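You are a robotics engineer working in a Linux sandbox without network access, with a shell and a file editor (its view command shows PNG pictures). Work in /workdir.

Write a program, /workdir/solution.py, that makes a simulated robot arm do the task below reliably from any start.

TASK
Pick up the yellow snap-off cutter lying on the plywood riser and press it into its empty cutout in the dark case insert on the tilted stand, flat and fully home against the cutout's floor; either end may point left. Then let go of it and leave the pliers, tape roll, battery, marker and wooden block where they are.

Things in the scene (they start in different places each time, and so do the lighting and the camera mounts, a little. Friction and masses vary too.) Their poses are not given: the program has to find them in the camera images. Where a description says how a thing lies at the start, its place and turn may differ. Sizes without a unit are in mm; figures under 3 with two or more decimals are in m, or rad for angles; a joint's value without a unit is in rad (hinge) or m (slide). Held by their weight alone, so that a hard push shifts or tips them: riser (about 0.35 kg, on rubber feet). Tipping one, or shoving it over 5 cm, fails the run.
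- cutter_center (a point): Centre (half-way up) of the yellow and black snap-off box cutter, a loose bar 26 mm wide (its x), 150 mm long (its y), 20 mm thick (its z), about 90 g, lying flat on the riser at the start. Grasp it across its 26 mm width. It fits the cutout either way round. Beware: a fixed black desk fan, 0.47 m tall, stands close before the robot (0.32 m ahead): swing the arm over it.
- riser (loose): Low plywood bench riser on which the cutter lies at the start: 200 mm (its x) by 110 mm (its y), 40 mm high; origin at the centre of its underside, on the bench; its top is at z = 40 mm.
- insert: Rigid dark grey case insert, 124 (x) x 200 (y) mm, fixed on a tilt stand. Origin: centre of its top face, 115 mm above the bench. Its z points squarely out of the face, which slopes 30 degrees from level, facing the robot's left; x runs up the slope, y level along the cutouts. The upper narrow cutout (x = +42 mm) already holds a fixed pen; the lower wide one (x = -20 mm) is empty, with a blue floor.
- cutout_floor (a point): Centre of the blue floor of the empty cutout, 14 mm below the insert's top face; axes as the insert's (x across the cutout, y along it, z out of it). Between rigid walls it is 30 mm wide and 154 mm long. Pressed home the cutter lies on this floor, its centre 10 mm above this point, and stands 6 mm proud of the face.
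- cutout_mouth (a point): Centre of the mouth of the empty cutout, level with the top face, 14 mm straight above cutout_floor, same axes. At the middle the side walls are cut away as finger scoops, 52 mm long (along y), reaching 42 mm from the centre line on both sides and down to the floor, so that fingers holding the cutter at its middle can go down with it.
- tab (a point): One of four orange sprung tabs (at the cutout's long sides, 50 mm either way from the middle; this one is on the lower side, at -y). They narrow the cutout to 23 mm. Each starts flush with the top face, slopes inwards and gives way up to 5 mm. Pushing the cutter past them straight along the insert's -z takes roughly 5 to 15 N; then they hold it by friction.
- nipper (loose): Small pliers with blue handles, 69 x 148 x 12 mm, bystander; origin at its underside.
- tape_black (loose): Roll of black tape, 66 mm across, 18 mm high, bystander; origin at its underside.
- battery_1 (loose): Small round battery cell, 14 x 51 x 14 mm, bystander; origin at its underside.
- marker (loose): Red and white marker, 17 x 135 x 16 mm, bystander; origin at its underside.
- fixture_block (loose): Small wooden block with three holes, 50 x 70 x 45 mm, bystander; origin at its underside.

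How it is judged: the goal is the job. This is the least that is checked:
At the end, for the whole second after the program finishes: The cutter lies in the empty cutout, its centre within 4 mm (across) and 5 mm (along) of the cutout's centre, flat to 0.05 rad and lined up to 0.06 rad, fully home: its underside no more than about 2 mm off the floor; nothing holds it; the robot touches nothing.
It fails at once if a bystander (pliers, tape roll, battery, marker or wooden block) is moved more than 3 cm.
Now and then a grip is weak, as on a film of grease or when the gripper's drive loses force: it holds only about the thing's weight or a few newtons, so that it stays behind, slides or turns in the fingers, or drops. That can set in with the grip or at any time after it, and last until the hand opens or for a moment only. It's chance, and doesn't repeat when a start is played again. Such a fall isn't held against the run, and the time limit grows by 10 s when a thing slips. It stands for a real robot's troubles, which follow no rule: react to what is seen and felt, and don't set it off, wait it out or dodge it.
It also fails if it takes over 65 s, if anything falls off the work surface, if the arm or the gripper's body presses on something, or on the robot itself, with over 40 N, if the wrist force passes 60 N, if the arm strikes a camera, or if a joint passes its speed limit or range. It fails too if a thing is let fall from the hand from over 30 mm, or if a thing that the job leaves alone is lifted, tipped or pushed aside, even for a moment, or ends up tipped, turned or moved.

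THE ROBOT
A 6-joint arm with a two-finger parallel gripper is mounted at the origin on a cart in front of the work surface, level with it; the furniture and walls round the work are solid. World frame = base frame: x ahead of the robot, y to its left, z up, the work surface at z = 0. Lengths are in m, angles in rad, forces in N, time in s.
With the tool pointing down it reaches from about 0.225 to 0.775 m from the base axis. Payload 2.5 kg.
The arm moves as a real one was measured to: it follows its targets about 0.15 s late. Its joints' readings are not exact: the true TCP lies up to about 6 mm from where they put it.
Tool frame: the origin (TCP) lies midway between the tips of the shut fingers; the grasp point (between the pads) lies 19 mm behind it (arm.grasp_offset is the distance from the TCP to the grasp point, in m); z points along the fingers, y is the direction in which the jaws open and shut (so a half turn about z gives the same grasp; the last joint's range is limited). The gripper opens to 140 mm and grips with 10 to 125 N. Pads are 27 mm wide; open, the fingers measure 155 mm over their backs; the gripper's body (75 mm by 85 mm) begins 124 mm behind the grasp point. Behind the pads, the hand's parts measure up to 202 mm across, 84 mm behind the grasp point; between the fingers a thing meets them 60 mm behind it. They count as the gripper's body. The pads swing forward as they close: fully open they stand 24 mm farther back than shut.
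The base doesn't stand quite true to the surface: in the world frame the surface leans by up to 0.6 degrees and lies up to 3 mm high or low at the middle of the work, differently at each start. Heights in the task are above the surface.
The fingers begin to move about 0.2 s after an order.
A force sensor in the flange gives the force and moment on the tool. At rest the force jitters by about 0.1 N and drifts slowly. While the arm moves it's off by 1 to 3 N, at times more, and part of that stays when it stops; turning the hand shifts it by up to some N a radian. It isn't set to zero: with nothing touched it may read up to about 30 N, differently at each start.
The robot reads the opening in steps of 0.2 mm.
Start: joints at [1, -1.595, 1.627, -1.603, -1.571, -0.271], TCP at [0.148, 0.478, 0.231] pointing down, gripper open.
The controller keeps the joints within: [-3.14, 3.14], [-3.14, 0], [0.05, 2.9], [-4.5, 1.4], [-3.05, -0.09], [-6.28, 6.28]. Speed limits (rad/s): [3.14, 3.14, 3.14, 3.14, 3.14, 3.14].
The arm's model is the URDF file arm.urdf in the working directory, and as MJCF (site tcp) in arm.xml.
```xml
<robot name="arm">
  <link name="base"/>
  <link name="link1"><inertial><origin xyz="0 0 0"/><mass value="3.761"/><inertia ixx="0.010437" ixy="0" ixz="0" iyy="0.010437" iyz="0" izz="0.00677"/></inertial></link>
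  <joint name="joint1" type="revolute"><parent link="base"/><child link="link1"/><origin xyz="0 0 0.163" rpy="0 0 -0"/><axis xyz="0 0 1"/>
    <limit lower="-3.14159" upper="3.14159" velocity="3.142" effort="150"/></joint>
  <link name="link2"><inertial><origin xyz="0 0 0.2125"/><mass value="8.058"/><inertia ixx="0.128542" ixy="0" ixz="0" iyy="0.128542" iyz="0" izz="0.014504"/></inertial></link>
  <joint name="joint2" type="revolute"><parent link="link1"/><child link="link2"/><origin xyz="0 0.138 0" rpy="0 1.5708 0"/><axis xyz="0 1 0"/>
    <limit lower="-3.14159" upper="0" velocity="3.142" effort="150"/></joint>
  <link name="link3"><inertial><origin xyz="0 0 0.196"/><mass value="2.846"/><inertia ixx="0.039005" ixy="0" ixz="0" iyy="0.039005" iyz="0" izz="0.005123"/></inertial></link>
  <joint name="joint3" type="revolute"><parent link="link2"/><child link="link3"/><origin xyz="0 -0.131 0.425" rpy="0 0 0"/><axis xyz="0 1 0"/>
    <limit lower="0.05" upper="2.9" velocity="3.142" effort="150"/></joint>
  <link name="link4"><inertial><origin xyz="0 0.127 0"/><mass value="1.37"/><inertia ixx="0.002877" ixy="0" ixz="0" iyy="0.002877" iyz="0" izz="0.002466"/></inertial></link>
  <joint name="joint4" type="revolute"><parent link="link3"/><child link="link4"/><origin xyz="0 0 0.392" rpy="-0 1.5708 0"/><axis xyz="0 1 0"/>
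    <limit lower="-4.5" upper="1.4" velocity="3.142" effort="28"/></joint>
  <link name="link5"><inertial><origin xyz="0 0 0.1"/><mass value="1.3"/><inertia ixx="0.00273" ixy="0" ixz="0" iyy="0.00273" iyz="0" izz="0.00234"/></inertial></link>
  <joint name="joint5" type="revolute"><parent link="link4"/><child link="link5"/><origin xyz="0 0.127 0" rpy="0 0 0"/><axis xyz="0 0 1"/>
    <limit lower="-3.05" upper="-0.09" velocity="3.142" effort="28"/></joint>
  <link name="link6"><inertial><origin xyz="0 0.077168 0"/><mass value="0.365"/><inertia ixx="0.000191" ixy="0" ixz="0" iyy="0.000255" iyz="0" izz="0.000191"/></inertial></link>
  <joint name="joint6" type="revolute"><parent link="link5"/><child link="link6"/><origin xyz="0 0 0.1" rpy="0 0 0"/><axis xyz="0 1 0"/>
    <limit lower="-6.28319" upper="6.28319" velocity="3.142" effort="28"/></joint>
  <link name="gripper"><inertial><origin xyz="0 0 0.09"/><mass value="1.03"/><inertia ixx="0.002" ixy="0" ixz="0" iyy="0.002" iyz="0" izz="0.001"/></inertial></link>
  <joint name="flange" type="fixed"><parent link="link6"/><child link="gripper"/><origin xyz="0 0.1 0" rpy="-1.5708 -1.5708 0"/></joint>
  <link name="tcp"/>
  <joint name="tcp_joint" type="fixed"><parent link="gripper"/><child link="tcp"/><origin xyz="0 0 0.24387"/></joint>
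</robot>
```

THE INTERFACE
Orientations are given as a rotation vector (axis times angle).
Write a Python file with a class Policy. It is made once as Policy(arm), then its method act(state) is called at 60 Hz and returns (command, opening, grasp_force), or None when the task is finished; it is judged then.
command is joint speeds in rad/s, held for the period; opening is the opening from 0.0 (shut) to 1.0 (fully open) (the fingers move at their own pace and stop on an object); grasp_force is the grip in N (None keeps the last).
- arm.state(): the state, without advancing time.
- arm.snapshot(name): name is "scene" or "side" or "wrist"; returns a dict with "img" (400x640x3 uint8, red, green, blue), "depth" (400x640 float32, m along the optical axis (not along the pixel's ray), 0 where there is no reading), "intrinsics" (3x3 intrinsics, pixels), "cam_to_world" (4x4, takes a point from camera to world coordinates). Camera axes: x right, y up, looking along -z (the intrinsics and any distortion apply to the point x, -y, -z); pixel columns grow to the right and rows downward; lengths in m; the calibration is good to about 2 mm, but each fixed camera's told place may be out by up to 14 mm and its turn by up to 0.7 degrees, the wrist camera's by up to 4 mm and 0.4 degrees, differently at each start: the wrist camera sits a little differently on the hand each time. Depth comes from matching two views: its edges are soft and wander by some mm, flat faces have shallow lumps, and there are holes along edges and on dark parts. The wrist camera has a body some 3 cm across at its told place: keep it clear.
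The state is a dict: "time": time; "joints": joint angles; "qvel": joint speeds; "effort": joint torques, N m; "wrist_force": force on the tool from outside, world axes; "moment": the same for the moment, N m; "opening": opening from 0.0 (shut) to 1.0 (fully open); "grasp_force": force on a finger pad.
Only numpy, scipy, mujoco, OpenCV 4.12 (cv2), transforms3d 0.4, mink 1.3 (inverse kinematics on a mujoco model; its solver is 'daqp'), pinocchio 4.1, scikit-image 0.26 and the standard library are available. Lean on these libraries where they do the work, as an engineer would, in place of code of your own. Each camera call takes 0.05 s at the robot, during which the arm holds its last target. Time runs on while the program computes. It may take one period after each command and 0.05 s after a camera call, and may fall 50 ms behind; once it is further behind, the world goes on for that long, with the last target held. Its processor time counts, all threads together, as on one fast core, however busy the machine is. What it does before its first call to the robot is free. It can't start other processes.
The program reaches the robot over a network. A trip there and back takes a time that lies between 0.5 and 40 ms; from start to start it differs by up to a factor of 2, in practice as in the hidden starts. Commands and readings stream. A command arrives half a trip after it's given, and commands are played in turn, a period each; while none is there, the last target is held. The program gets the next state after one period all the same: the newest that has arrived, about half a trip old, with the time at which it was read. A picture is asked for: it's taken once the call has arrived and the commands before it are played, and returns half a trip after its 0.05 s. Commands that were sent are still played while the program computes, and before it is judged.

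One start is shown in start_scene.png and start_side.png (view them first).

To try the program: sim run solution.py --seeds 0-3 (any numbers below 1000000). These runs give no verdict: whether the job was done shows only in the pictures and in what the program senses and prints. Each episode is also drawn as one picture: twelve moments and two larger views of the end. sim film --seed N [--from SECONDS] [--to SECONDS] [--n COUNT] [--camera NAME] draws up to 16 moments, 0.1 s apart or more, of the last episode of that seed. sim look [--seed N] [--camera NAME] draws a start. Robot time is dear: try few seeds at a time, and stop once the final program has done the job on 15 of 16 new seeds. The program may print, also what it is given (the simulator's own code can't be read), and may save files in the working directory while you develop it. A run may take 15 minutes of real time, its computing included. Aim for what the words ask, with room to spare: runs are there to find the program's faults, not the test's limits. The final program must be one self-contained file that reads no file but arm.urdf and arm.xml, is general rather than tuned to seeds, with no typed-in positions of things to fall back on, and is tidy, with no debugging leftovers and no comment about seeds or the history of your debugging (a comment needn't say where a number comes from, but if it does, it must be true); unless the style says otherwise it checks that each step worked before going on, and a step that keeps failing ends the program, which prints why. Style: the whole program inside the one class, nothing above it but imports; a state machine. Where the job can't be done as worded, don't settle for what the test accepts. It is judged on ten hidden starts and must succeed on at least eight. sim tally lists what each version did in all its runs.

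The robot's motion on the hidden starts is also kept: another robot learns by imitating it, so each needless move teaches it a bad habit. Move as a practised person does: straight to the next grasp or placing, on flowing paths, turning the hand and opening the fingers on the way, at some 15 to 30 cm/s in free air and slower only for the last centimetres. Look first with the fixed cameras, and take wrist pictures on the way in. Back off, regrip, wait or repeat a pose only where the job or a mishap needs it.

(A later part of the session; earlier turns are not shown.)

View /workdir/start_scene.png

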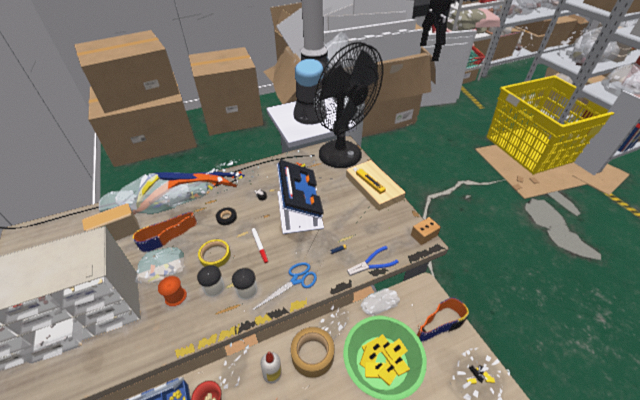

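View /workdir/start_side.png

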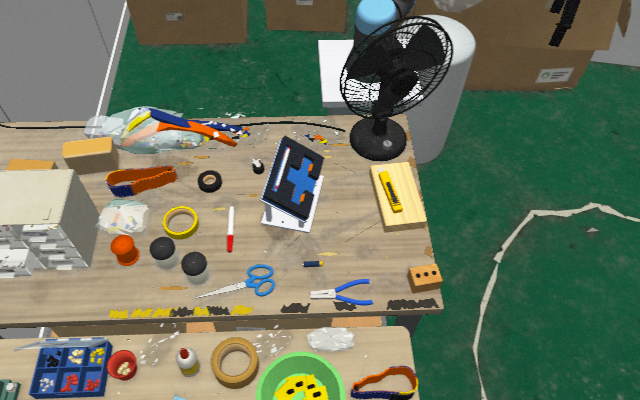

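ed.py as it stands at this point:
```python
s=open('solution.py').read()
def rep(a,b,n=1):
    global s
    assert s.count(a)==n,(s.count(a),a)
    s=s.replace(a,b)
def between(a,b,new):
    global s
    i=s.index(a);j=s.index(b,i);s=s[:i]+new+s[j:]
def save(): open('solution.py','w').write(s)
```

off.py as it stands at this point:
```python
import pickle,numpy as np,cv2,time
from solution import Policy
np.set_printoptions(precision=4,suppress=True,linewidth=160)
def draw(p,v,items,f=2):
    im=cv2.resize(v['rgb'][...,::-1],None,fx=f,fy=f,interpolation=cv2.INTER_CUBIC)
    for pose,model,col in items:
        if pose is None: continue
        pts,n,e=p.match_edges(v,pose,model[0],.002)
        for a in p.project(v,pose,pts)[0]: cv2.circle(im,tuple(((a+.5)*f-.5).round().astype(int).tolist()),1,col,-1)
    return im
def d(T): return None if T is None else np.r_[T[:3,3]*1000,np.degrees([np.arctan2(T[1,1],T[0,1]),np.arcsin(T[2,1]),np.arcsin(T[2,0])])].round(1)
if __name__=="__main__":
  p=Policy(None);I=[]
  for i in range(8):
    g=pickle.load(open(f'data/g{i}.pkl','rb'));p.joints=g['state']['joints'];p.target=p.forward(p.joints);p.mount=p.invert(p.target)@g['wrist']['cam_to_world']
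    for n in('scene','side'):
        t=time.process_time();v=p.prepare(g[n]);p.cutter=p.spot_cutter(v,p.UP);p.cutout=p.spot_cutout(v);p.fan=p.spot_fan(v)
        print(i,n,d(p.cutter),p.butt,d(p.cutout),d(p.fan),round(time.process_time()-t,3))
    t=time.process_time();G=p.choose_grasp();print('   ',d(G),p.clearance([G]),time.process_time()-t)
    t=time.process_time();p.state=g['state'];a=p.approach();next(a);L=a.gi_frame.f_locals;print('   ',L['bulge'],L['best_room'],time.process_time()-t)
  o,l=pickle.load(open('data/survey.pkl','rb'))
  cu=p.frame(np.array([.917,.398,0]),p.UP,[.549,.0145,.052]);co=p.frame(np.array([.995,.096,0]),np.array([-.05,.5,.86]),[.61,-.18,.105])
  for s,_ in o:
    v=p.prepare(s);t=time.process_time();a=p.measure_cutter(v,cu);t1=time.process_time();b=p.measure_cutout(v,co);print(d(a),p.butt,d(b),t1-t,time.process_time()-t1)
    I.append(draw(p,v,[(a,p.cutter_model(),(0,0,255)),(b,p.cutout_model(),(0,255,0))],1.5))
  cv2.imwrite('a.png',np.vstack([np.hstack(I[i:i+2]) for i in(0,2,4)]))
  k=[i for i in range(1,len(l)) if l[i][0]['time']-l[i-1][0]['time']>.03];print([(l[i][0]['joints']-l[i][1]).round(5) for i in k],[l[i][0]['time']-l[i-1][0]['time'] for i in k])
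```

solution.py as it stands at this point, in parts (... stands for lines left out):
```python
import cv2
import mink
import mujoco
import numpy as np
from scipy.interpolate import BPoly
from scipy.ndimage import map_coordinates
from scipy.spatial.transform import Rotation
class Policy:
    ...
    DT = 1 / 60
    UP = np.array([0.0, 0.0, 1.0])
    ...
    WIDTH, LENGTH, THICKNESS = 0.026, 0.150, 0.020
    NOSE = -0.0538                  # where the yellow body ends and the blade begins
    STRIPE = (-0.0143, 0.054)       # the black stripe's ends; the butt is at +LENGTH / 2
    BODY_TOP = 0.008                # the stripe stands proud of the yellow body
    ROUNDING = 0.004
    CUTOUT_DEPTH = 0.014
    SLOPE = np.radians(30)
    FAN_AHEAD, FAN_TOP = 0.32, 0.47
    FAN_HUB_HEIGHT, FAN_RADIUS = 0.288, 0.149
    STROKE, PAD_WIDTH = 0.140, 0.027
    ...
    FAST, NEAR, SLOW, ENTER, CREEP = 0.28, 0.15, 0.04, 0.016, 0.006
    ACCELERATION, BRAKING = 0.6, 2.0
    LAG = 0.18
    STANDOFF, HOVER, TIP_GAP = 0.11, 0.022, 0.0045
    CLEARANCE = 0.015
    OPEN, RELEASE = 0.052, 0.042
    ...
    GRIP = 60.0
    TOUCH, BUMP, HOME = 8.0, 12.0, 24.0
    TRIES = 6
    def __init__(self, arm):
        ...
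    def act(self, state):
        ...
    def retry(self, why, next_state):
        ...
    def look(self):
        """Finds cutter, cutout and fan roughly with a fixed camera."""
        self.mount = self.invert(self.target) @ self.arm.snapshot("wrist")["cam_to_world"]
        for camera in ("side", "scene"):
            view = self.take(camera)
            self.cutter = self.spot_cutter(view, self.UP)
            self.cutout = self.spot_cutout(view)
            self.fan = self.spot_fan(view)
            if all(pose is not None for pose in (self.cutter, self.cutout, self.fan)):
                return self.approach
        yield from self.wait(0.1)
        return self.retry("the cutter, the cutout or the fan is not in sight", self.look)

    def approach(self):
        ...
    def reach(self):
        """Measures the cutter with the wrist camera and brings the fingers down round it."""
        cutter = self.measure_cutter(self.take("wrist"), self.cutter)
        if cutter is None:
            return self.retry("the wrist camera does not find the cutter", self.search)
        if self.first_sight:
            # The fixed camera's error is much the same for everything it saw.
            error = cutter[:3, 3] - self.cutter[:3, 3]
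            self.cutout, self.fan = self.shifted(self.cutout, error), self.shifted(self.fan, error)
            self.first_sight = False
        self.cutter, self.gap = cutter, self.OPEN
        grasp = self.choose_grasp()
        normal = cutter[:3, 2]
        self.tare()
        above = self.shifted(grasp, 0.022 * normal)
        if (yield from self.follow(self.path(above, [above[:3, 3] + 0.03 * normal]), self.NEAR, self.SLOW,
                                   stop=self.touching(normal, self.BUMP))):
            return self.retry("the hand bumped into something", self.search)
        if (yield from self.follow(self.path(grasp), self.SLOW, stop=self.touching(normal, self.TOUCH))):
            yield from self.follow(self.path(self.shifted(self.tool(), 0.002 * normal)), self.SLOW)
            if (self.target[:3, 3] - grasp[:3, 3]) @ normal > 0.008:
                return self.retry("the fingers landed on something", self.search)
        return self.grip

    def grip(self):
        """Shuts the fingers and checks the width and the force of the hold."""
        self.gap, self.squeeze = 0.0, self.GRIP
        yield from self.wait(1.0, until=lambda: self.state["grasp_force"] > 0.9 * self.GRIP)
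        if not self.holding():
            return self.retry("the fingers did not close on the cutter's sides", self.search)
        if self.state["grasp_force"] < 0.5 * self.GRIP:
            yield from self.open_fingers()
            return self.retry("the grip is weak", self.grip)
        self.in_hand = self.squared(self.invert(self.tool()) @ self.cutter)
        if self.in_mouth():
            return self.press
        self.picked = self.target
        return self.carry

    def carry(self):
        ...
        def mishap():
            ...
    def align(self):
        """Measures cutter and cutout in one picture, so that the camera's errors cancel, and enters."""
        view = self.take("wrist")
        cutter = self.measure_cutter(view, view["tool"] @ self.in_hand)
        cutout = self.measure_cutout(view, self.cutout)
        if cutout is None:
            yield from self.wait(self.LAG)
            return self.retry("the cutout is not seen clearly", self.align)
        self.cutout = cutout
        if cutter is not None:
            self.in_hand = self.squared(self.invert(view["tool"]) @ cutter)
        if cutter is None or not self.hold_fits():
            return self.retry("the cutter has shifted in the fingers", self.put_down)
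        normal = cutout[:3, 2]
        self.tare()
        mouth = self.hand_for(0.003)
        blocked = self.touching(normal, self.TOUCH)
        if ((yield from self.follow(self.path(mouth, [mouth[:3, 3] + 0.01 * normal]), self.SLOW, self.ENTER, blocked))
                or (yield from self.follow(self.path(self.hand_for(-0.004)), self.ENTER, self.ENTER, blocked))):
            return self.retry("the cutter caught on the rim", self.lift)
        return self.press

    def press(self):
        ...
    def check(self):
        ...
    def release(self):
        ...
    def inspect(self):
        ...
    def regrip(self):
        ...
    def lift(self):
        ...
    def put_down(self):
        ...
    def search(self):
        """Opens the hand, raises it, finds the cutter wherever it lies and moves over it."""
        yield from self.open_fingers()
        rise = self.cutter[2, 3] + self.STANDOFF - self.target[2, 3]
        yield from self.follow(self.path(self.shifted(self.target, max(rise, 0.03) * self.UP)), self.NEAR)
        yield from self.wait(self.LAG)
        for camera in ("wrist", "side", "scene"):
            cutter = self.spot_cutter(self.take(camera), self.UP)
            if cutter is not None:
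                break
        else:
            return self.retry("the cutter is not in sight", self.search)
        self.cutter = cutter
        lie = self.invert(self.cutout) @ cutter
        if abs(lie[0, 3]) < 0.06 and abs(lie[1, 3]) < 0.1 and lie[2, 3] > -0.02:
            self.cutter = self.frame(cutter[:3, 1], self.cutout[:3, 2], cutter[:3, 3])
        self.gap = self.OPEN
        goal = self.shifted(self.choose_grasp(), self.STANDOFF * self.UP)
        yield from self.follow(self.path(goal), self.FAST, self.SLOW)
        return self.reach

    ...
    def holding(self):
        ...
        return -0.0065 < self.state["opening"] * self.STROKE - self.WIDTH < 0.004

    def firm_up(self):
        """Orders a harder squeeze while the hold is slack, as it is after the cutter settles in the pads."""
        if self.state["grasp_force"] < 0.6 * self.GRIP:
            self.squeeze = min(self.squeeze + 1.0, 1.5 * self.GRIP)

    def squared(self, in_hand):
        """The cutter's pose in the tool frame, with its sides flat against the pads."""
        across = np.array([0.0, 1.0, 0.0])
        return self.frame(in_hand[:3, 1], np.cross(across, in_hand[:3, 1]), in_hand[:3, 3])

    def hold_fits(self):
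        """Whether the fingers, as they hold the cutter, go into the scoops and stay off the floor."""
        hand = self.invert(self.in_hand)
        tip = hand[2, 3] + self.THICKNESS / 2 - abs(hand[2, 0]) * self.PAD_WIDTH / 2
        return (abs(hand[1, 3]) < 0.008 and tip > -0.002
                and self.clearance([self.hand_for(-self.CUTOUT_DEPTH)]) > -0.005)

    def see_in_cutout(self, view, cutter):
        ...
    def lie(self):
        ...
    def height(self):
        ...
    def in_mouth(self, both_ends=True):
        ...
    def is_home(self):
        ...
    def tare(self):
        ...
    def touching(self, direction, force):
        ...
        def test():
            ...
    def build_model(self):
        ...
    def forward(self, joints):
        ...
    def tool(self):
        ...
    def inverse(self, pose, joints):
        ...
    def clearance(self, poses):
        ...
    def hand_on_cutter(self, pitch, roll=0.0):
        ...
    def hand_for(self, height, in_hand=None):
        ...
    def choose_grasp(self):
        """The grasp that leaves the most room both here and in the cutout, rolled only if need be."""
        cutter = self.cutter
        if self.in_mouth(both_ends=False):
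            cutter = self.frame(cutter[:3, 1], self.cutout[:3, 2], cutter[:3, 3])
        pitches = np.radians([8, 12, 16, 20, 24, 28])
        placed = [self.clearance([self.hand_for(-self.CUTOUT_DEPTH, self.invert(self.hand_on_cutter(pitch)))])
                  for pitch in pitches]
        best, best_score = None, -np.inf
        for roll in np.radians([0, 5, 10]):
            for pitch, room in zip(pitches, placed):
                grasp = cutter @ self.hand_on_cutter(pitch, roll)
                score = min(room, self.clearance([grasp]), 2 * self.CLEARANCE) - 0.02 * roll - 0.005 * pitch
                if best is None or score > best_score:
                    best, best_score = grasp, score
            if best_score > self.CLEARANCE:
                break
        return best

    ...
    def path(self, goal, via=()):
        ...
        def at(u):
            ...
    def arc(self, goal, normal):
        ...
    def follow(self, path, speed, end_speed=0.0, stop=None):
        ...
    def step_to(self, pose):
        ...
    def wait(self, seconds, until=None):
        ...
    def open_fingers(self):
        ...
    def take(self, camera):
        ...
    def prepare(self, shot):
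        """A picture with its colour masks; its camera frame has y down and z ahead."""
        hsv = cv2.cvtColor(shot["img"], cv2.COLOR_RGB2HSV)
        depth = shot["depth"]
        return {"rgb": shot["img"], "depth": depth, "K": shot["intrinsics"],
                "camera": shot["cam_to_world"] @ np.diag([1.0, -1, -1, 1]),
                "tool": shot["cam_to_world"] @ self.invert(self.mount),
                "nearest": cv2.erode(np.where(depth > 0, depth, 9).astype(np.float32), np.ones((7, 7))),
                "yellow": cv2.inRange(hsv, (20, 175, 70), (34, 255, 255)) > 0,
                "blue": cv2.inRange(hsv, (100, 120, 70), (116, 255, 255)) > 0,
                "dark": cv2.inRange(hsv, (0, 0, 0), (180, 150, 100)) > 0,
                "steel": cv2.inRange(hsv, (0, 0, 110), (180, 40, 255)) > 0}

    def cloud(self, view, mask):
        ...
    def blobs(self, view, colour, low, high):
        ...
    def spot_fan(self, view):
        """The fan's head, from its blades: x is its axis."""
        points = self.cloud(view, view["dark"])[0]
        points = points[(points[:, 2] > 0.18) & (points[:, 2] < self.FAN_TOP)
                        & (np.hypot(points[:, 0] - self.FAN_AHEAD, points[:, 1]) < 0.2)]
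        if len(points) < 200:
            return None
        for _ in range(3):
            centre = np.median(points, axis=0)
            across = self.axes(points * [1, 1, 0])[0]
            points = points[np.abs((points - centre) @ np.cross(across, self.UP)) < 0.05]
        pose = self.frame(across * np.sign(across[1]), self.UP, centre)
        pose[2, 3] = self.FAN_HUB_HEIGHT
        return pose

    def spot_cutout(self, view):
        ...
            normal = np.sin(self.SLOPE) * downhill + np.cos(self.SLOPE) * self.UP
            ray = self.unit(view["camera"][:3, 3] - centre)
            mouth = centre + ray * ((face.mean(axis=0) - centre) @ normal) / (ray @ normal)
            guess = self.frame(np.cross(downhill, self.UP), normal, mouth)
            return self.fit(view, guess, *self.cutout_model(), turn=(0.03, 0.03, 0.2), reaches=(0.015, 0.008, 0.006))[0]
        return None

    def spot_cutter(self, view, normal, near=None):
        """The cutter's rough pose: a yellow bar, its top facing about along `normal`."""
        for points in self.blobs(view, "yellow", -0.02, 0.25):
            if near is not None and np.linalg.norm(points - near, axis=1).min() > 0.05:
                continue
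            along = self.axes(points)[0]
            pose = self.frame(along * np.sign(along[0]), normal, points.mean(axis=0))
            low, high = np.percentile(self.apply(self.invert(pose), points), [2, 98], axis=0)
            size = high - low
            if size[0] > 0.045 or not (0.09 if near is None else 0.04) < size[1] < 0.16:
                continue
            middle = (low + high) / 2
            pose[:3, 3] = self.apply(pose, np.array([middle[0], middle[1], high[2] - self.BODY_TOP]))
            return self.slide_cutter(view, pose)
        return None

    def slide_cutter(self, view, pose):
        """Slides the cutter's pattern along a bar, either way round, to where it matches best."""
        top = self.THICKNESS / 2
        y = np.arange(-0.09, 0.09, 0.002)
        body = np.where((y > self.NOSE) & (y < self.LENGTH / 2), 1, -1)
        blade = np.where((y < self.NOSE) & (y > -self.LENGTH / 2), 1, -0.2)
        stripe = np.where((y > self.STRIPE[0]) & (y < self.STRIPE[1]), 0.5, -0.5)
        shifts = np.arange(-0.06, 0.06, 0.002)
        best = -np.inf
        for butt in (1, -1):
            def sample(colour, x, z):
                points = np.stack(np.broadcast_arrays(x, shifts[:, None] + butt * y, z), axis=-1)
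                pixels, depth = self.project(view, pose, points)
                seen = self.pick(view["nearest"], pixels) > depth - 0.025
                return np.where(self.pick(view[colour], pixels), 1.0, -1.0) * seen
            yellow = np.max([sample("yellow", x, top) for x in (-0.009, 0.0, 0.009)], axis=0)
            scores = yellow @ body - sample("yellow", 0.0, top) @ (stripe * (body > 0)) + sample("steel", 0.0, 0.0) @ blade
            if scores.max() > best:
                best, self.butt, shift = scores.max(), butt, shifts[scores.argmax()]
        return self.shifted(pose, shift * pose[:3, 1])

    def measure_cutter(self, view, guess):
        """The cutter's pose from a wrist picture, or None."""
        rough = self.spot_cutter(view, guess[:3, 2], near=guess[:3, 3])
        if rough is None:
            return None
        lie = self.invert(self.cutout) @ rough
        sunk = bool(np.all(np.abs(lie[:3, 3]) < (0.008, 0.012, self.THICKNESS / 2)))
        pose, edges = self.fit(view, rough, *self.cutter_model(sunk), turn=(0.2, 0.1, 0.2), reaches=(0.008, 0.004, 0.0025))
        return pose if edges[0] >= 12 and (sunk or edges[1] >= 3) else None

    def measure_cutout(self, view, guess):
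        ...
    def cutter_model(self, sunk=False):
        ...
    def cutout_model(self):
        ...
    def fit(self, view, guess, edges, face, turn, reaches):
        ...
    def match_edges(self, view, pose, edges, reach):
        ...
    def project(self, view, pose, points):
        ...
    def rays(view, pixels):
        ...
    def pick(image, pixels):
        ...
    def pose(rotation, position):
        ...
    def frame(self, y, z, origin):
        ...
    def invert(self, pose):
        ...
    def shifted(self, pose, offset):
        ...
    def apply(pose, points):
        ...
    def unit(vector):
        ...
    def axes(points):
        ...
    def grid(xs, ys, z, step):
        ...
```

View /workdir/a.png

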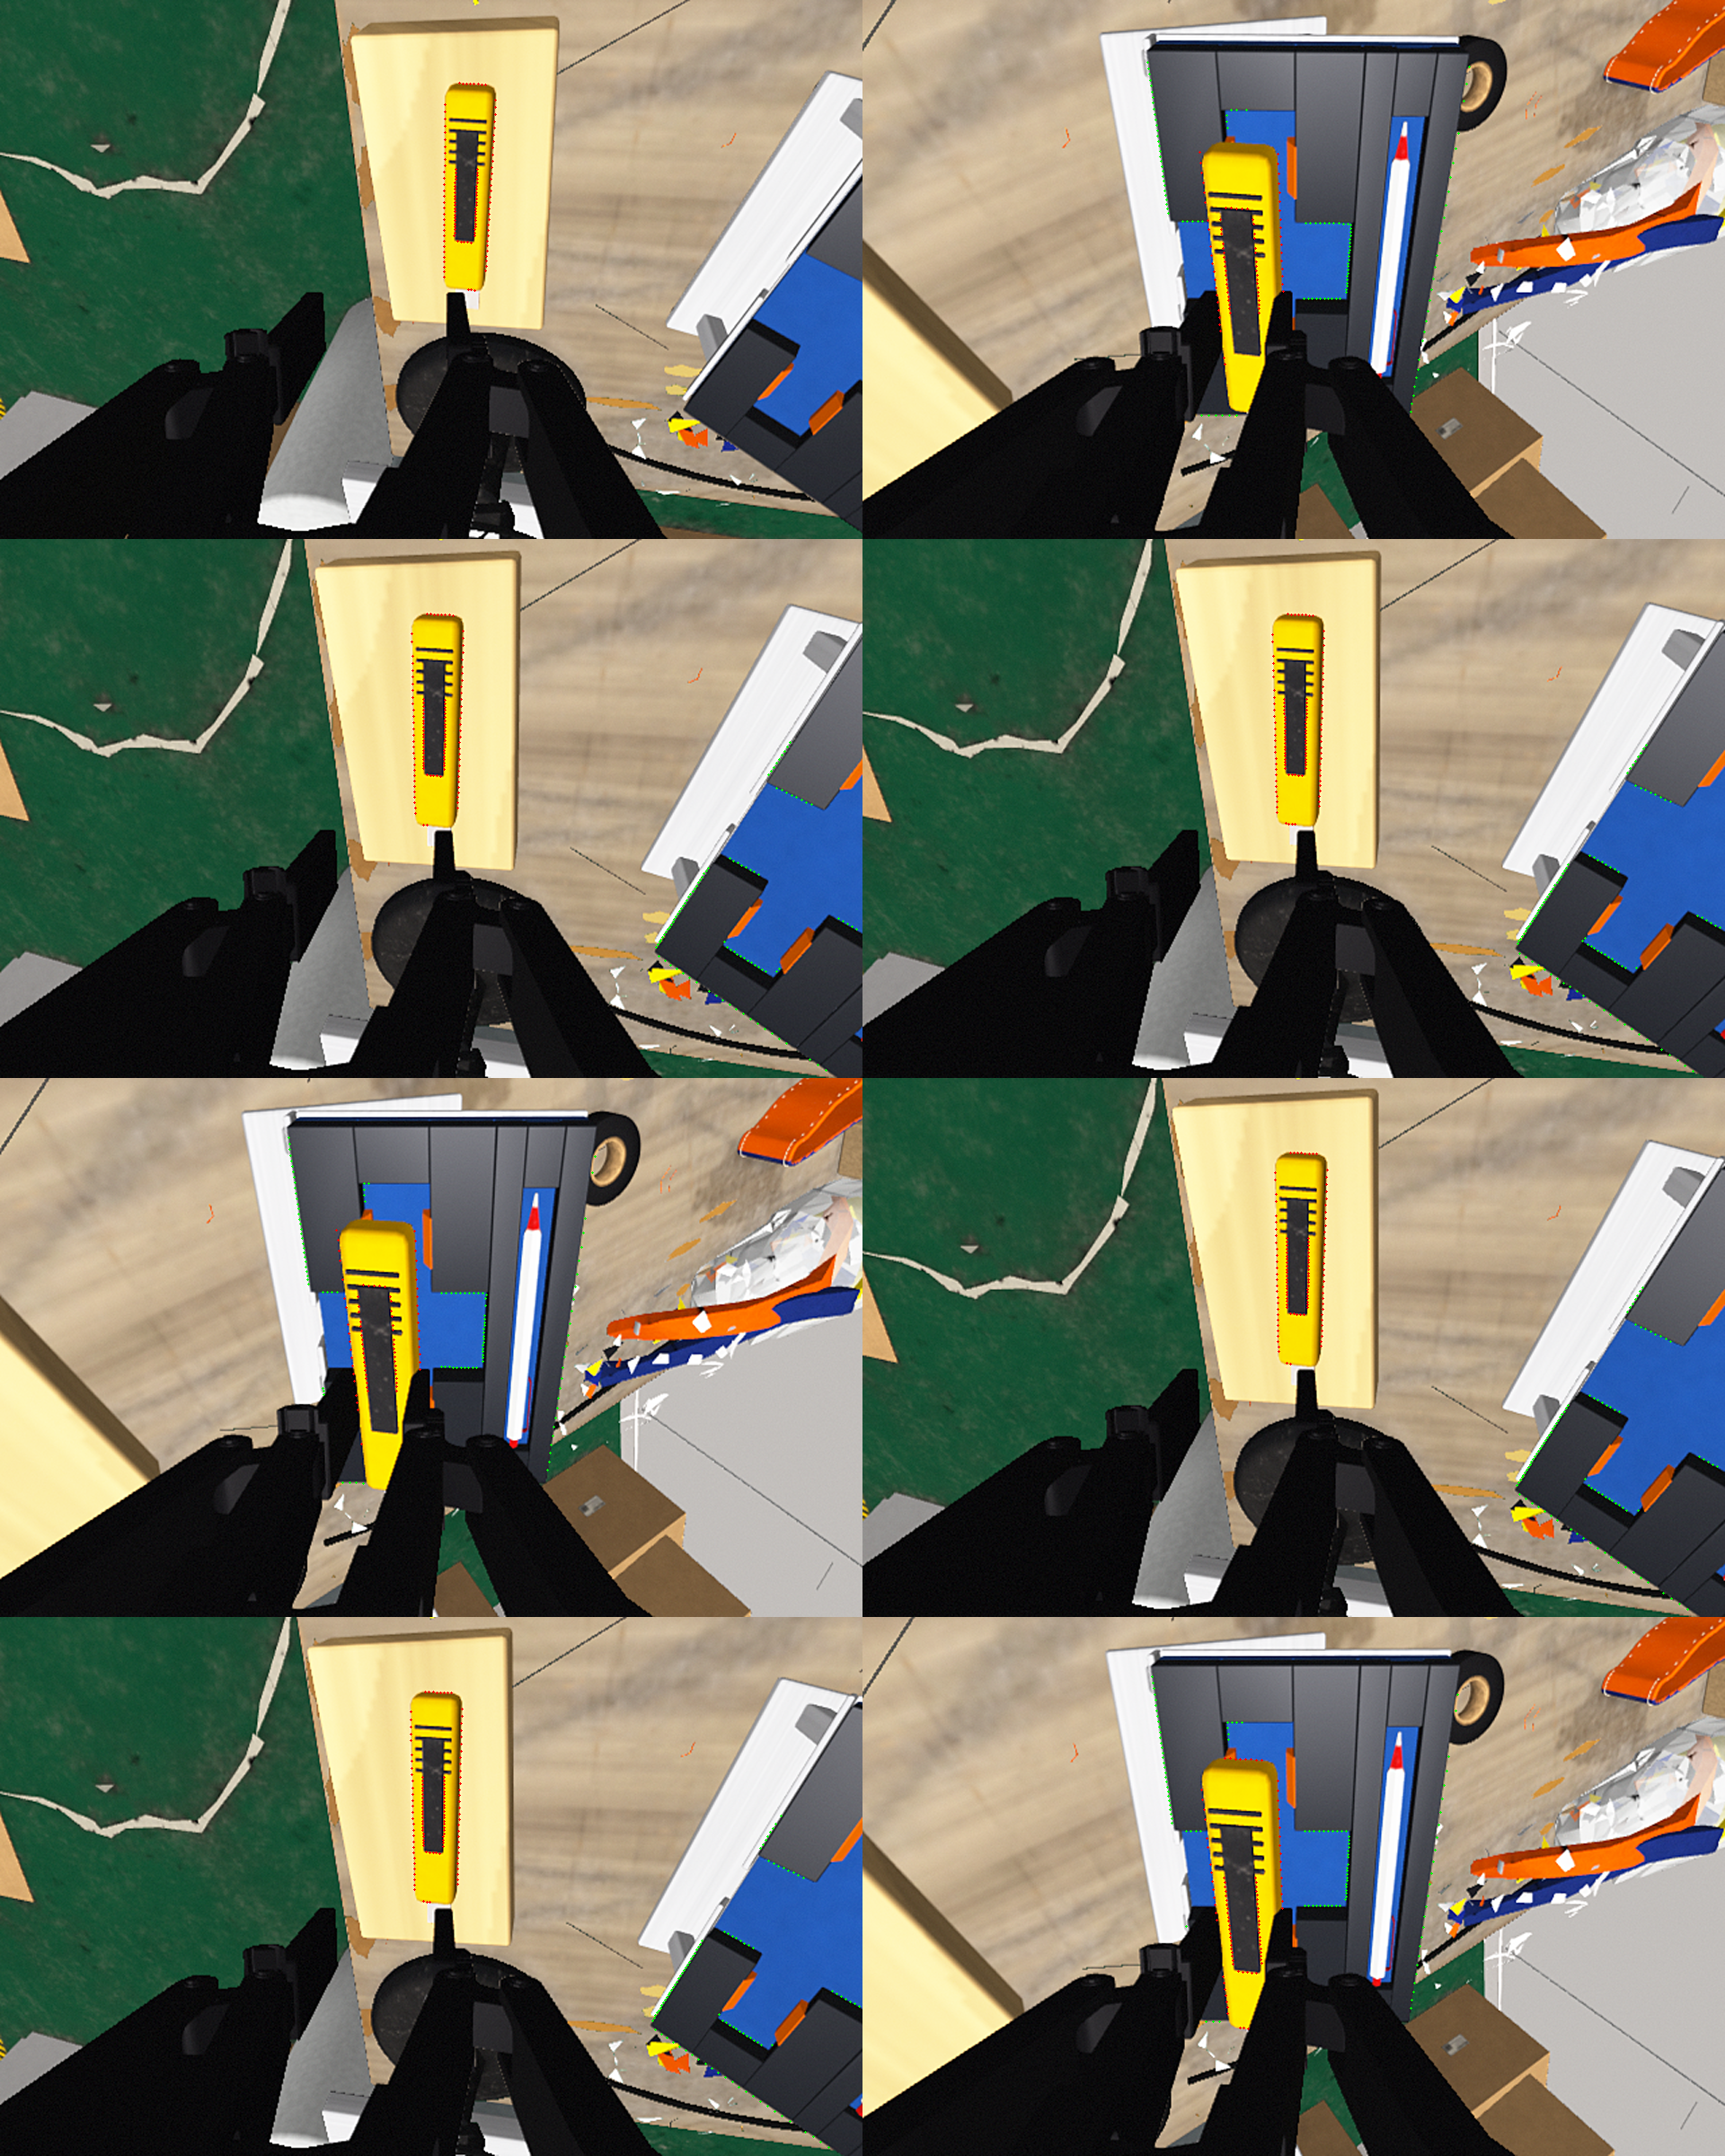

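```bash
cd /workdir; python - <<'E'
from ed import *
between("    def squared","    def hold_fits","")
rep("self.squared(self.invert(self.tool()) @ self.cutter)","self.invert(self.tool()) @ self.cutter")
rep('self.squared(self.invert(view["tool"]) @ cutter)','self.invert(view["tool"]) @ cutter')
rep("Orders a harder squeeze while the hold is slack, as it is after the cutter settles in the pads.","Orders a harder squeeze while the hold feels slack.")
rep('''cutter = self.measure_cutter(self.take("wrist"), self.cutter)''','''cutter = self.measure_cutter(self.take("wrist"), self.cutter, either_way=True)''')
rep('''            self.first_sight = False
''','''            self.first_sight = False
            cutter = self.frame(self.unit(cutter[:3, 1] * [1, 1, 0]), self.UP, cutter[:3, 3])
''')
rep("def measure_cutter(self, view, guess):","def measure_cutter(self, view, guess, either_way=False):")
rep("rough = self.spot_cutter(view, guess[:3, 2], near=guess[:3, 3])","rough = self.spot_cutter(view, guess, either_way)")
rep("self.cutter = self.spot_cutter(view, self.UP)","self.cutter = self.spot_cutter(view)")
rep("self.spot_cutter(self.take(camera), self.UP)","self.spot_cutter(self.take(camera))")
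between("    def spot_cutter","        top = self.THICKNESS / 2\n        y = np",'''    def spot_cutter(self, view, guess=None, either_way=True):
        """The cutter's rough pose: a yellow bar, which may be partly hidden if it is near `guess`."""
        known = np.eye(4)[:, [1, 0, 2, 3]] if guess is None else guess
        for points in self.blobs(view, "yellow", -0.02, 0.25):
            if guess is not None and np.linalg.norm(points - guess[:3, 3], axis=1).min() > 0.05:
                continue
            along = self.axes(points)[0]
            pose = self.frame(along * np.sign(along @ known[:3, 1]), known[:3, 2], points.mean(axis=0))
            low, high = np.percentile(self.apply(self.invert(pose), points), [2, 98], axis=0)
            size = high - low
            if size[0] > 0.045 or not (0.09 if guess is None else 0.04) < size[1] < 0.16:
                continue
            middle = (low + high) / 2
            pose[:3, 3] = self.apply(pose, np.array([middle[0], middle[1], high[2] - self.BODY_TOP]))
            return self.slide_cutter(view, pose, (1, -1) if either_way else (self.butt,))
        return None

    def slide_cutter(self, view, pose, ways):
        """Slides the cutter's pattern along a bar, in each of `ways` round, to where it matches best."""
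''')
rep("for butt in (1, -1):","for butt in ways:")
rep('''                "dark": cv2.inRange(hsv, (0, 0, 0), (180, 150, 100)) > 0,
''','''                "black": hsv[..., 2] < 90,
                "dark": (cv2.inRange(hsv, (0, 0, 0), (180, 119, 175)) > 0) & (hsv[..., 2] - shot["img"][..., 2] < 8),
''')
rep('''points = self.cloud(view, view["dark"])[0]
        points = points[(points[:, 2] > 0.18)''','''points = self.cloud(view, view["black"])[0]
        points = points[(points[:, 2] > 0.18)''')
between("        pitches = np.radians([8","            if best_score >",'''        best, best_score = None, -np.inf
        for roll in np.radians([0, 5, 10]):
            for pitch in np.radians([8, 12, 16, 20, 24, 28]):
                hand = self.hand_on_cutter(pitch, roll)
                room = self.clearance([cutter @ hand, self.hand_for(-self.CUTOUT_DEPTH, self.invert(hand))])
                score = min(room, 2 * self.CLEARANCE) - 0.02 * roll - 0.005 * pitch
                if best is None or score > best_score:
                    best, best_score = cutter @ hand, score
''')
rep("tip = hand[2, 3] + self.THICKNESS / 2 - abs(hand[2, 0]) * self.PAD_WIDTH / 2","tip = hand[2, 3] + (self.THICKNESS - abs(hand[2, 0]) * self.PAD_WIDTH - abs(hand[2, 1]) * self.WIDTH) / 2")
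save()
E
sed -i 's/spot_cutter(v,p.UP)/spot_cutter(v)/; s/v=p.prepare(s);t=/v=p.prepare(s);p.cutout=co;t=/' off.py; python off.py | head -32 | grep -v '^  '
cat > allshots.py <<'E'
import sys,glob
from off import *
p=Policy(None)
for f in sys.argv[1:]:
  r=pickle.load(open(f'data/r{f}.pkl','rb'));print(f)
  for s in r['shots']:
    if s['name'] not in('align','check','inspect'):continue
    p.mount=s['mount'];p.butt=1;p.cutout=s['cutout'];v=p.prepare(s['shot'])
    g=v['tool']@s['in_hand'] if s['name']!='inspect' else s['cutter']
    a=p.measure_cutter(v,g);b,e=p.fit(v,s['cutout'],*p.cutout_model(),turn=(.1,.1,.1),reaches=(.014,.006,.002))
    print(f"{s['t']:5.1f} {s['name']:8}",e,None if a is None else (d(p.invert(b)@a),d(p.invert(a)@v['tool'])))
E
python allshots.py 03103 35279 40731 | sed 's/array//g'
```

```text
0 scene None 1 [ 595.  -261.4  125.   -16.    -0.2   27.8] [362.3  -5.2 288.  102.7   0.   -0. ] 0.054
0 side [604.2 -18.   58.3  -8.8  -1.1   0. ] 1 [ 591.8 -258.4  106.2  -15.7   -0.8   29.7] [341.6   9.3 288.  104.8   0.   -0. ] 0.055
1 scene [576.1 -42.3  42.6  11.8   0.9   0. ] 1 [ 455.1 -189.5   94.    -4.     3.8   27.9] [359.4  -0.9 288.  104.8   0.   -0. ] 0.063
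1 side [582.1 -36.4  48.   12.1   0.    0. ] 1 [ 461.6 -182.6   96.1   -2.9    0.3   31.1] [356.9  10.3 288.  106.8   0.   -0. ] 0.071
2 scene [539.7  19.7  51.8  -0.7  -2.1   0. ] 1 [ 498.9 -180.5   97.7  -14.1    1.5   29.8] [357.4   2.4 288.  104.2   0.   -0. ] 0.061
2 side [548.6  21.3  39.4  -1.7   1.3   0. ] 1 [ 519.5 -182.6   86.2  -13.7    0.1   30.2] [357.4  20.6 288.  104.6   0.   -0. ] 0.054
3 scene [545.4   5.2  46.8  23.3  -2.3   0. ] 1 [ 679.7 -242.   133.9   22.9  -11.    28.5] [366.6  -3.9 288.  103.6   0.   -0. ] 0.048
3 side [540.7   5.4  53.8  21.7  -2.4   0. ] 1 [ 601.2 -181.5  103.3    5.7   -0.9   31.9] [356.4  10.  288.  104.7   0.   -0. ] 0.05
4 scene [528.3 -32.5  66.  -21.8  -4.1   0. ] 1 [ 569.7 -218.4  115.7  -13.9   -0.6   30.1] [352.9  -3.2 288.  104.3   0.   -0. ] 0.052
4 side [533.9 -37.1  63.8 -22.5  -2.6   0. ] 1 [ 582.4 -224.9  112.9  -14.    -0.5   31.1] [357.8  -5.8 288.  106.7   0.   -0. ] 0.05
5 scene [510.9 -78.5  61.5 -17.8  -2.4   0. ] 1 [ 591.5 -258.7  113.5   -9.2    0.6   28.5] [367.4 -16.6 288.  104.8   0.   -0. ] 0.051
5 side [499.2 -65.4  54.3 -17.7  -2.4   0. ] 1 [ 582.4 -249.   100.    -9.2    1.1   29.3] [350.3  -1.5 288.  106.5   0.   -0. ] 0.057
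6 scene [554.8 -79.5  57.1 -20.9  -1.    0. ] 1 [ 537.4 -219.9  108.8   -7.6    2.4   29.1] [365.7  -5.6 288.  104.5   0.   -0. ] 0.062
6 side [553.8 -62.8  51.7 -21.3  -0.9   0. ] 1 [ 544.1 -205.2  101.3   -8.1    0.6   29.7] [365.3  23.7 288.  104.7   0.   -0. ] 0.066
7 scene [586.9 -31.8  58.7  -5.1  -0.3   0. ] 1 [ 449.  -196.4  109.4  -11.     0.3   30.1] [357.9   2.4 288.  103.3   0.   -0. ] 0.086
7 side [587.1 -37.   57.6  -3.1  -2.4   0. ] 1 [ 451.8 -203.9  103.5  -10.6    1.3   31. ] [350.1   5.3 288.  106.7   0.   -0. ] 0.054
03103
  6.0 align    [84 43] (([-3.3, -2.9, 31.1, 91.5, -0.3,  9.5]), ([ -2.2,   1.7,   2.3,  -0.8,  -9.7, -19.8]))
 13.9 align    [84 40] (([-2.8, -2. , 40.5, 90.9,  0. ,  9.4]), ([ -2.2,   1.4,   2.2,  -0.8,  -9.7, -19.8]))
 21.8 align    [82 38] (([-3.3, -2. , 41. , 90.7,  0. ,  8.7]), ([ -2.1,   1.5,   2.2,  -0.7,  -9.1, -19.8]))
 23.7 check    [73 32] (([-0.1,  1. , -2.2, 90.1,  0.1,  8.6]), ([ -2.1,   1.1,   2. ,  -0.9,  -8.9, -20. ]))
 32.3 align    [82 38] (([-3.2, -2.5, 40.4, 90.8,  0.2,  8.7]), ([ -2.2,   1.6,   1.9,  -0.7,  -9.1, -19.9]))
 40.1 align    [82 41] (([-3.2, -1.9, 40.9, 90.8,  0. ,  8.9]), ([ -2.2,   1.4,   2.1,  -0.7,  -9.4, -19.9]))
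 47.8 align    [82 39] (([-3. , -1.9, 40. , 90.9,  0.3,  9.4]), ([ -2.2,   1.3,   2.1,  -0.7,  -9.4, -20. ]))
 55.5 align    [83 39] (([-3.1, -2. , 40.7, 90.8, -0. ,  8.8]), ([ -2.1,   1.5,   2.2,  -0.7,  -9.5, -19.7]))
 57.4 check    [73 35] (([-0.1,  1. , -2. , 90.1,  0.2,  8.8]), ([ -2.2,   1.1,   1.9,  -0.9,  -9.2, -20.1]))
35279
  6.2 align    [74 39] (([-4.4, -3.6, 33.6, 90.4, -0.2,  1.2]), ([ -0.8,   0.6,   1. ,  -0.1,  -0.1, -28.4]))
  8.2 check    [53 31] (([-0.4, -4.5, -4.1, 90.1,  0.1, -0.7]), ([ -0.7,   5. ,   0.7,  -0.1,   0.7, -28.5]))
  9.4 inspect  [82 51] (([-0.3,  0.4, -3.7, 90.2, -0.1, -0.7]), ([ -0.9,   0.2,  69.5,  -0.2,   0.4, -28.3]))
40731
  6.2 align    [81 42] (([-5.3, -2.7, 35.4, 91. , -2.1,  1.1]), ([ -2. ,   0.9,  -3.2,  -0.3,  -1.3, -11. ]))
 10.1 inspect  [79 38] (([-1. ,  0.6, -3. , 90.2,  0.1,  2.9]), ([  2.3,   0.7,  55.1,  -0.4,   0.5, -11.9]))
```

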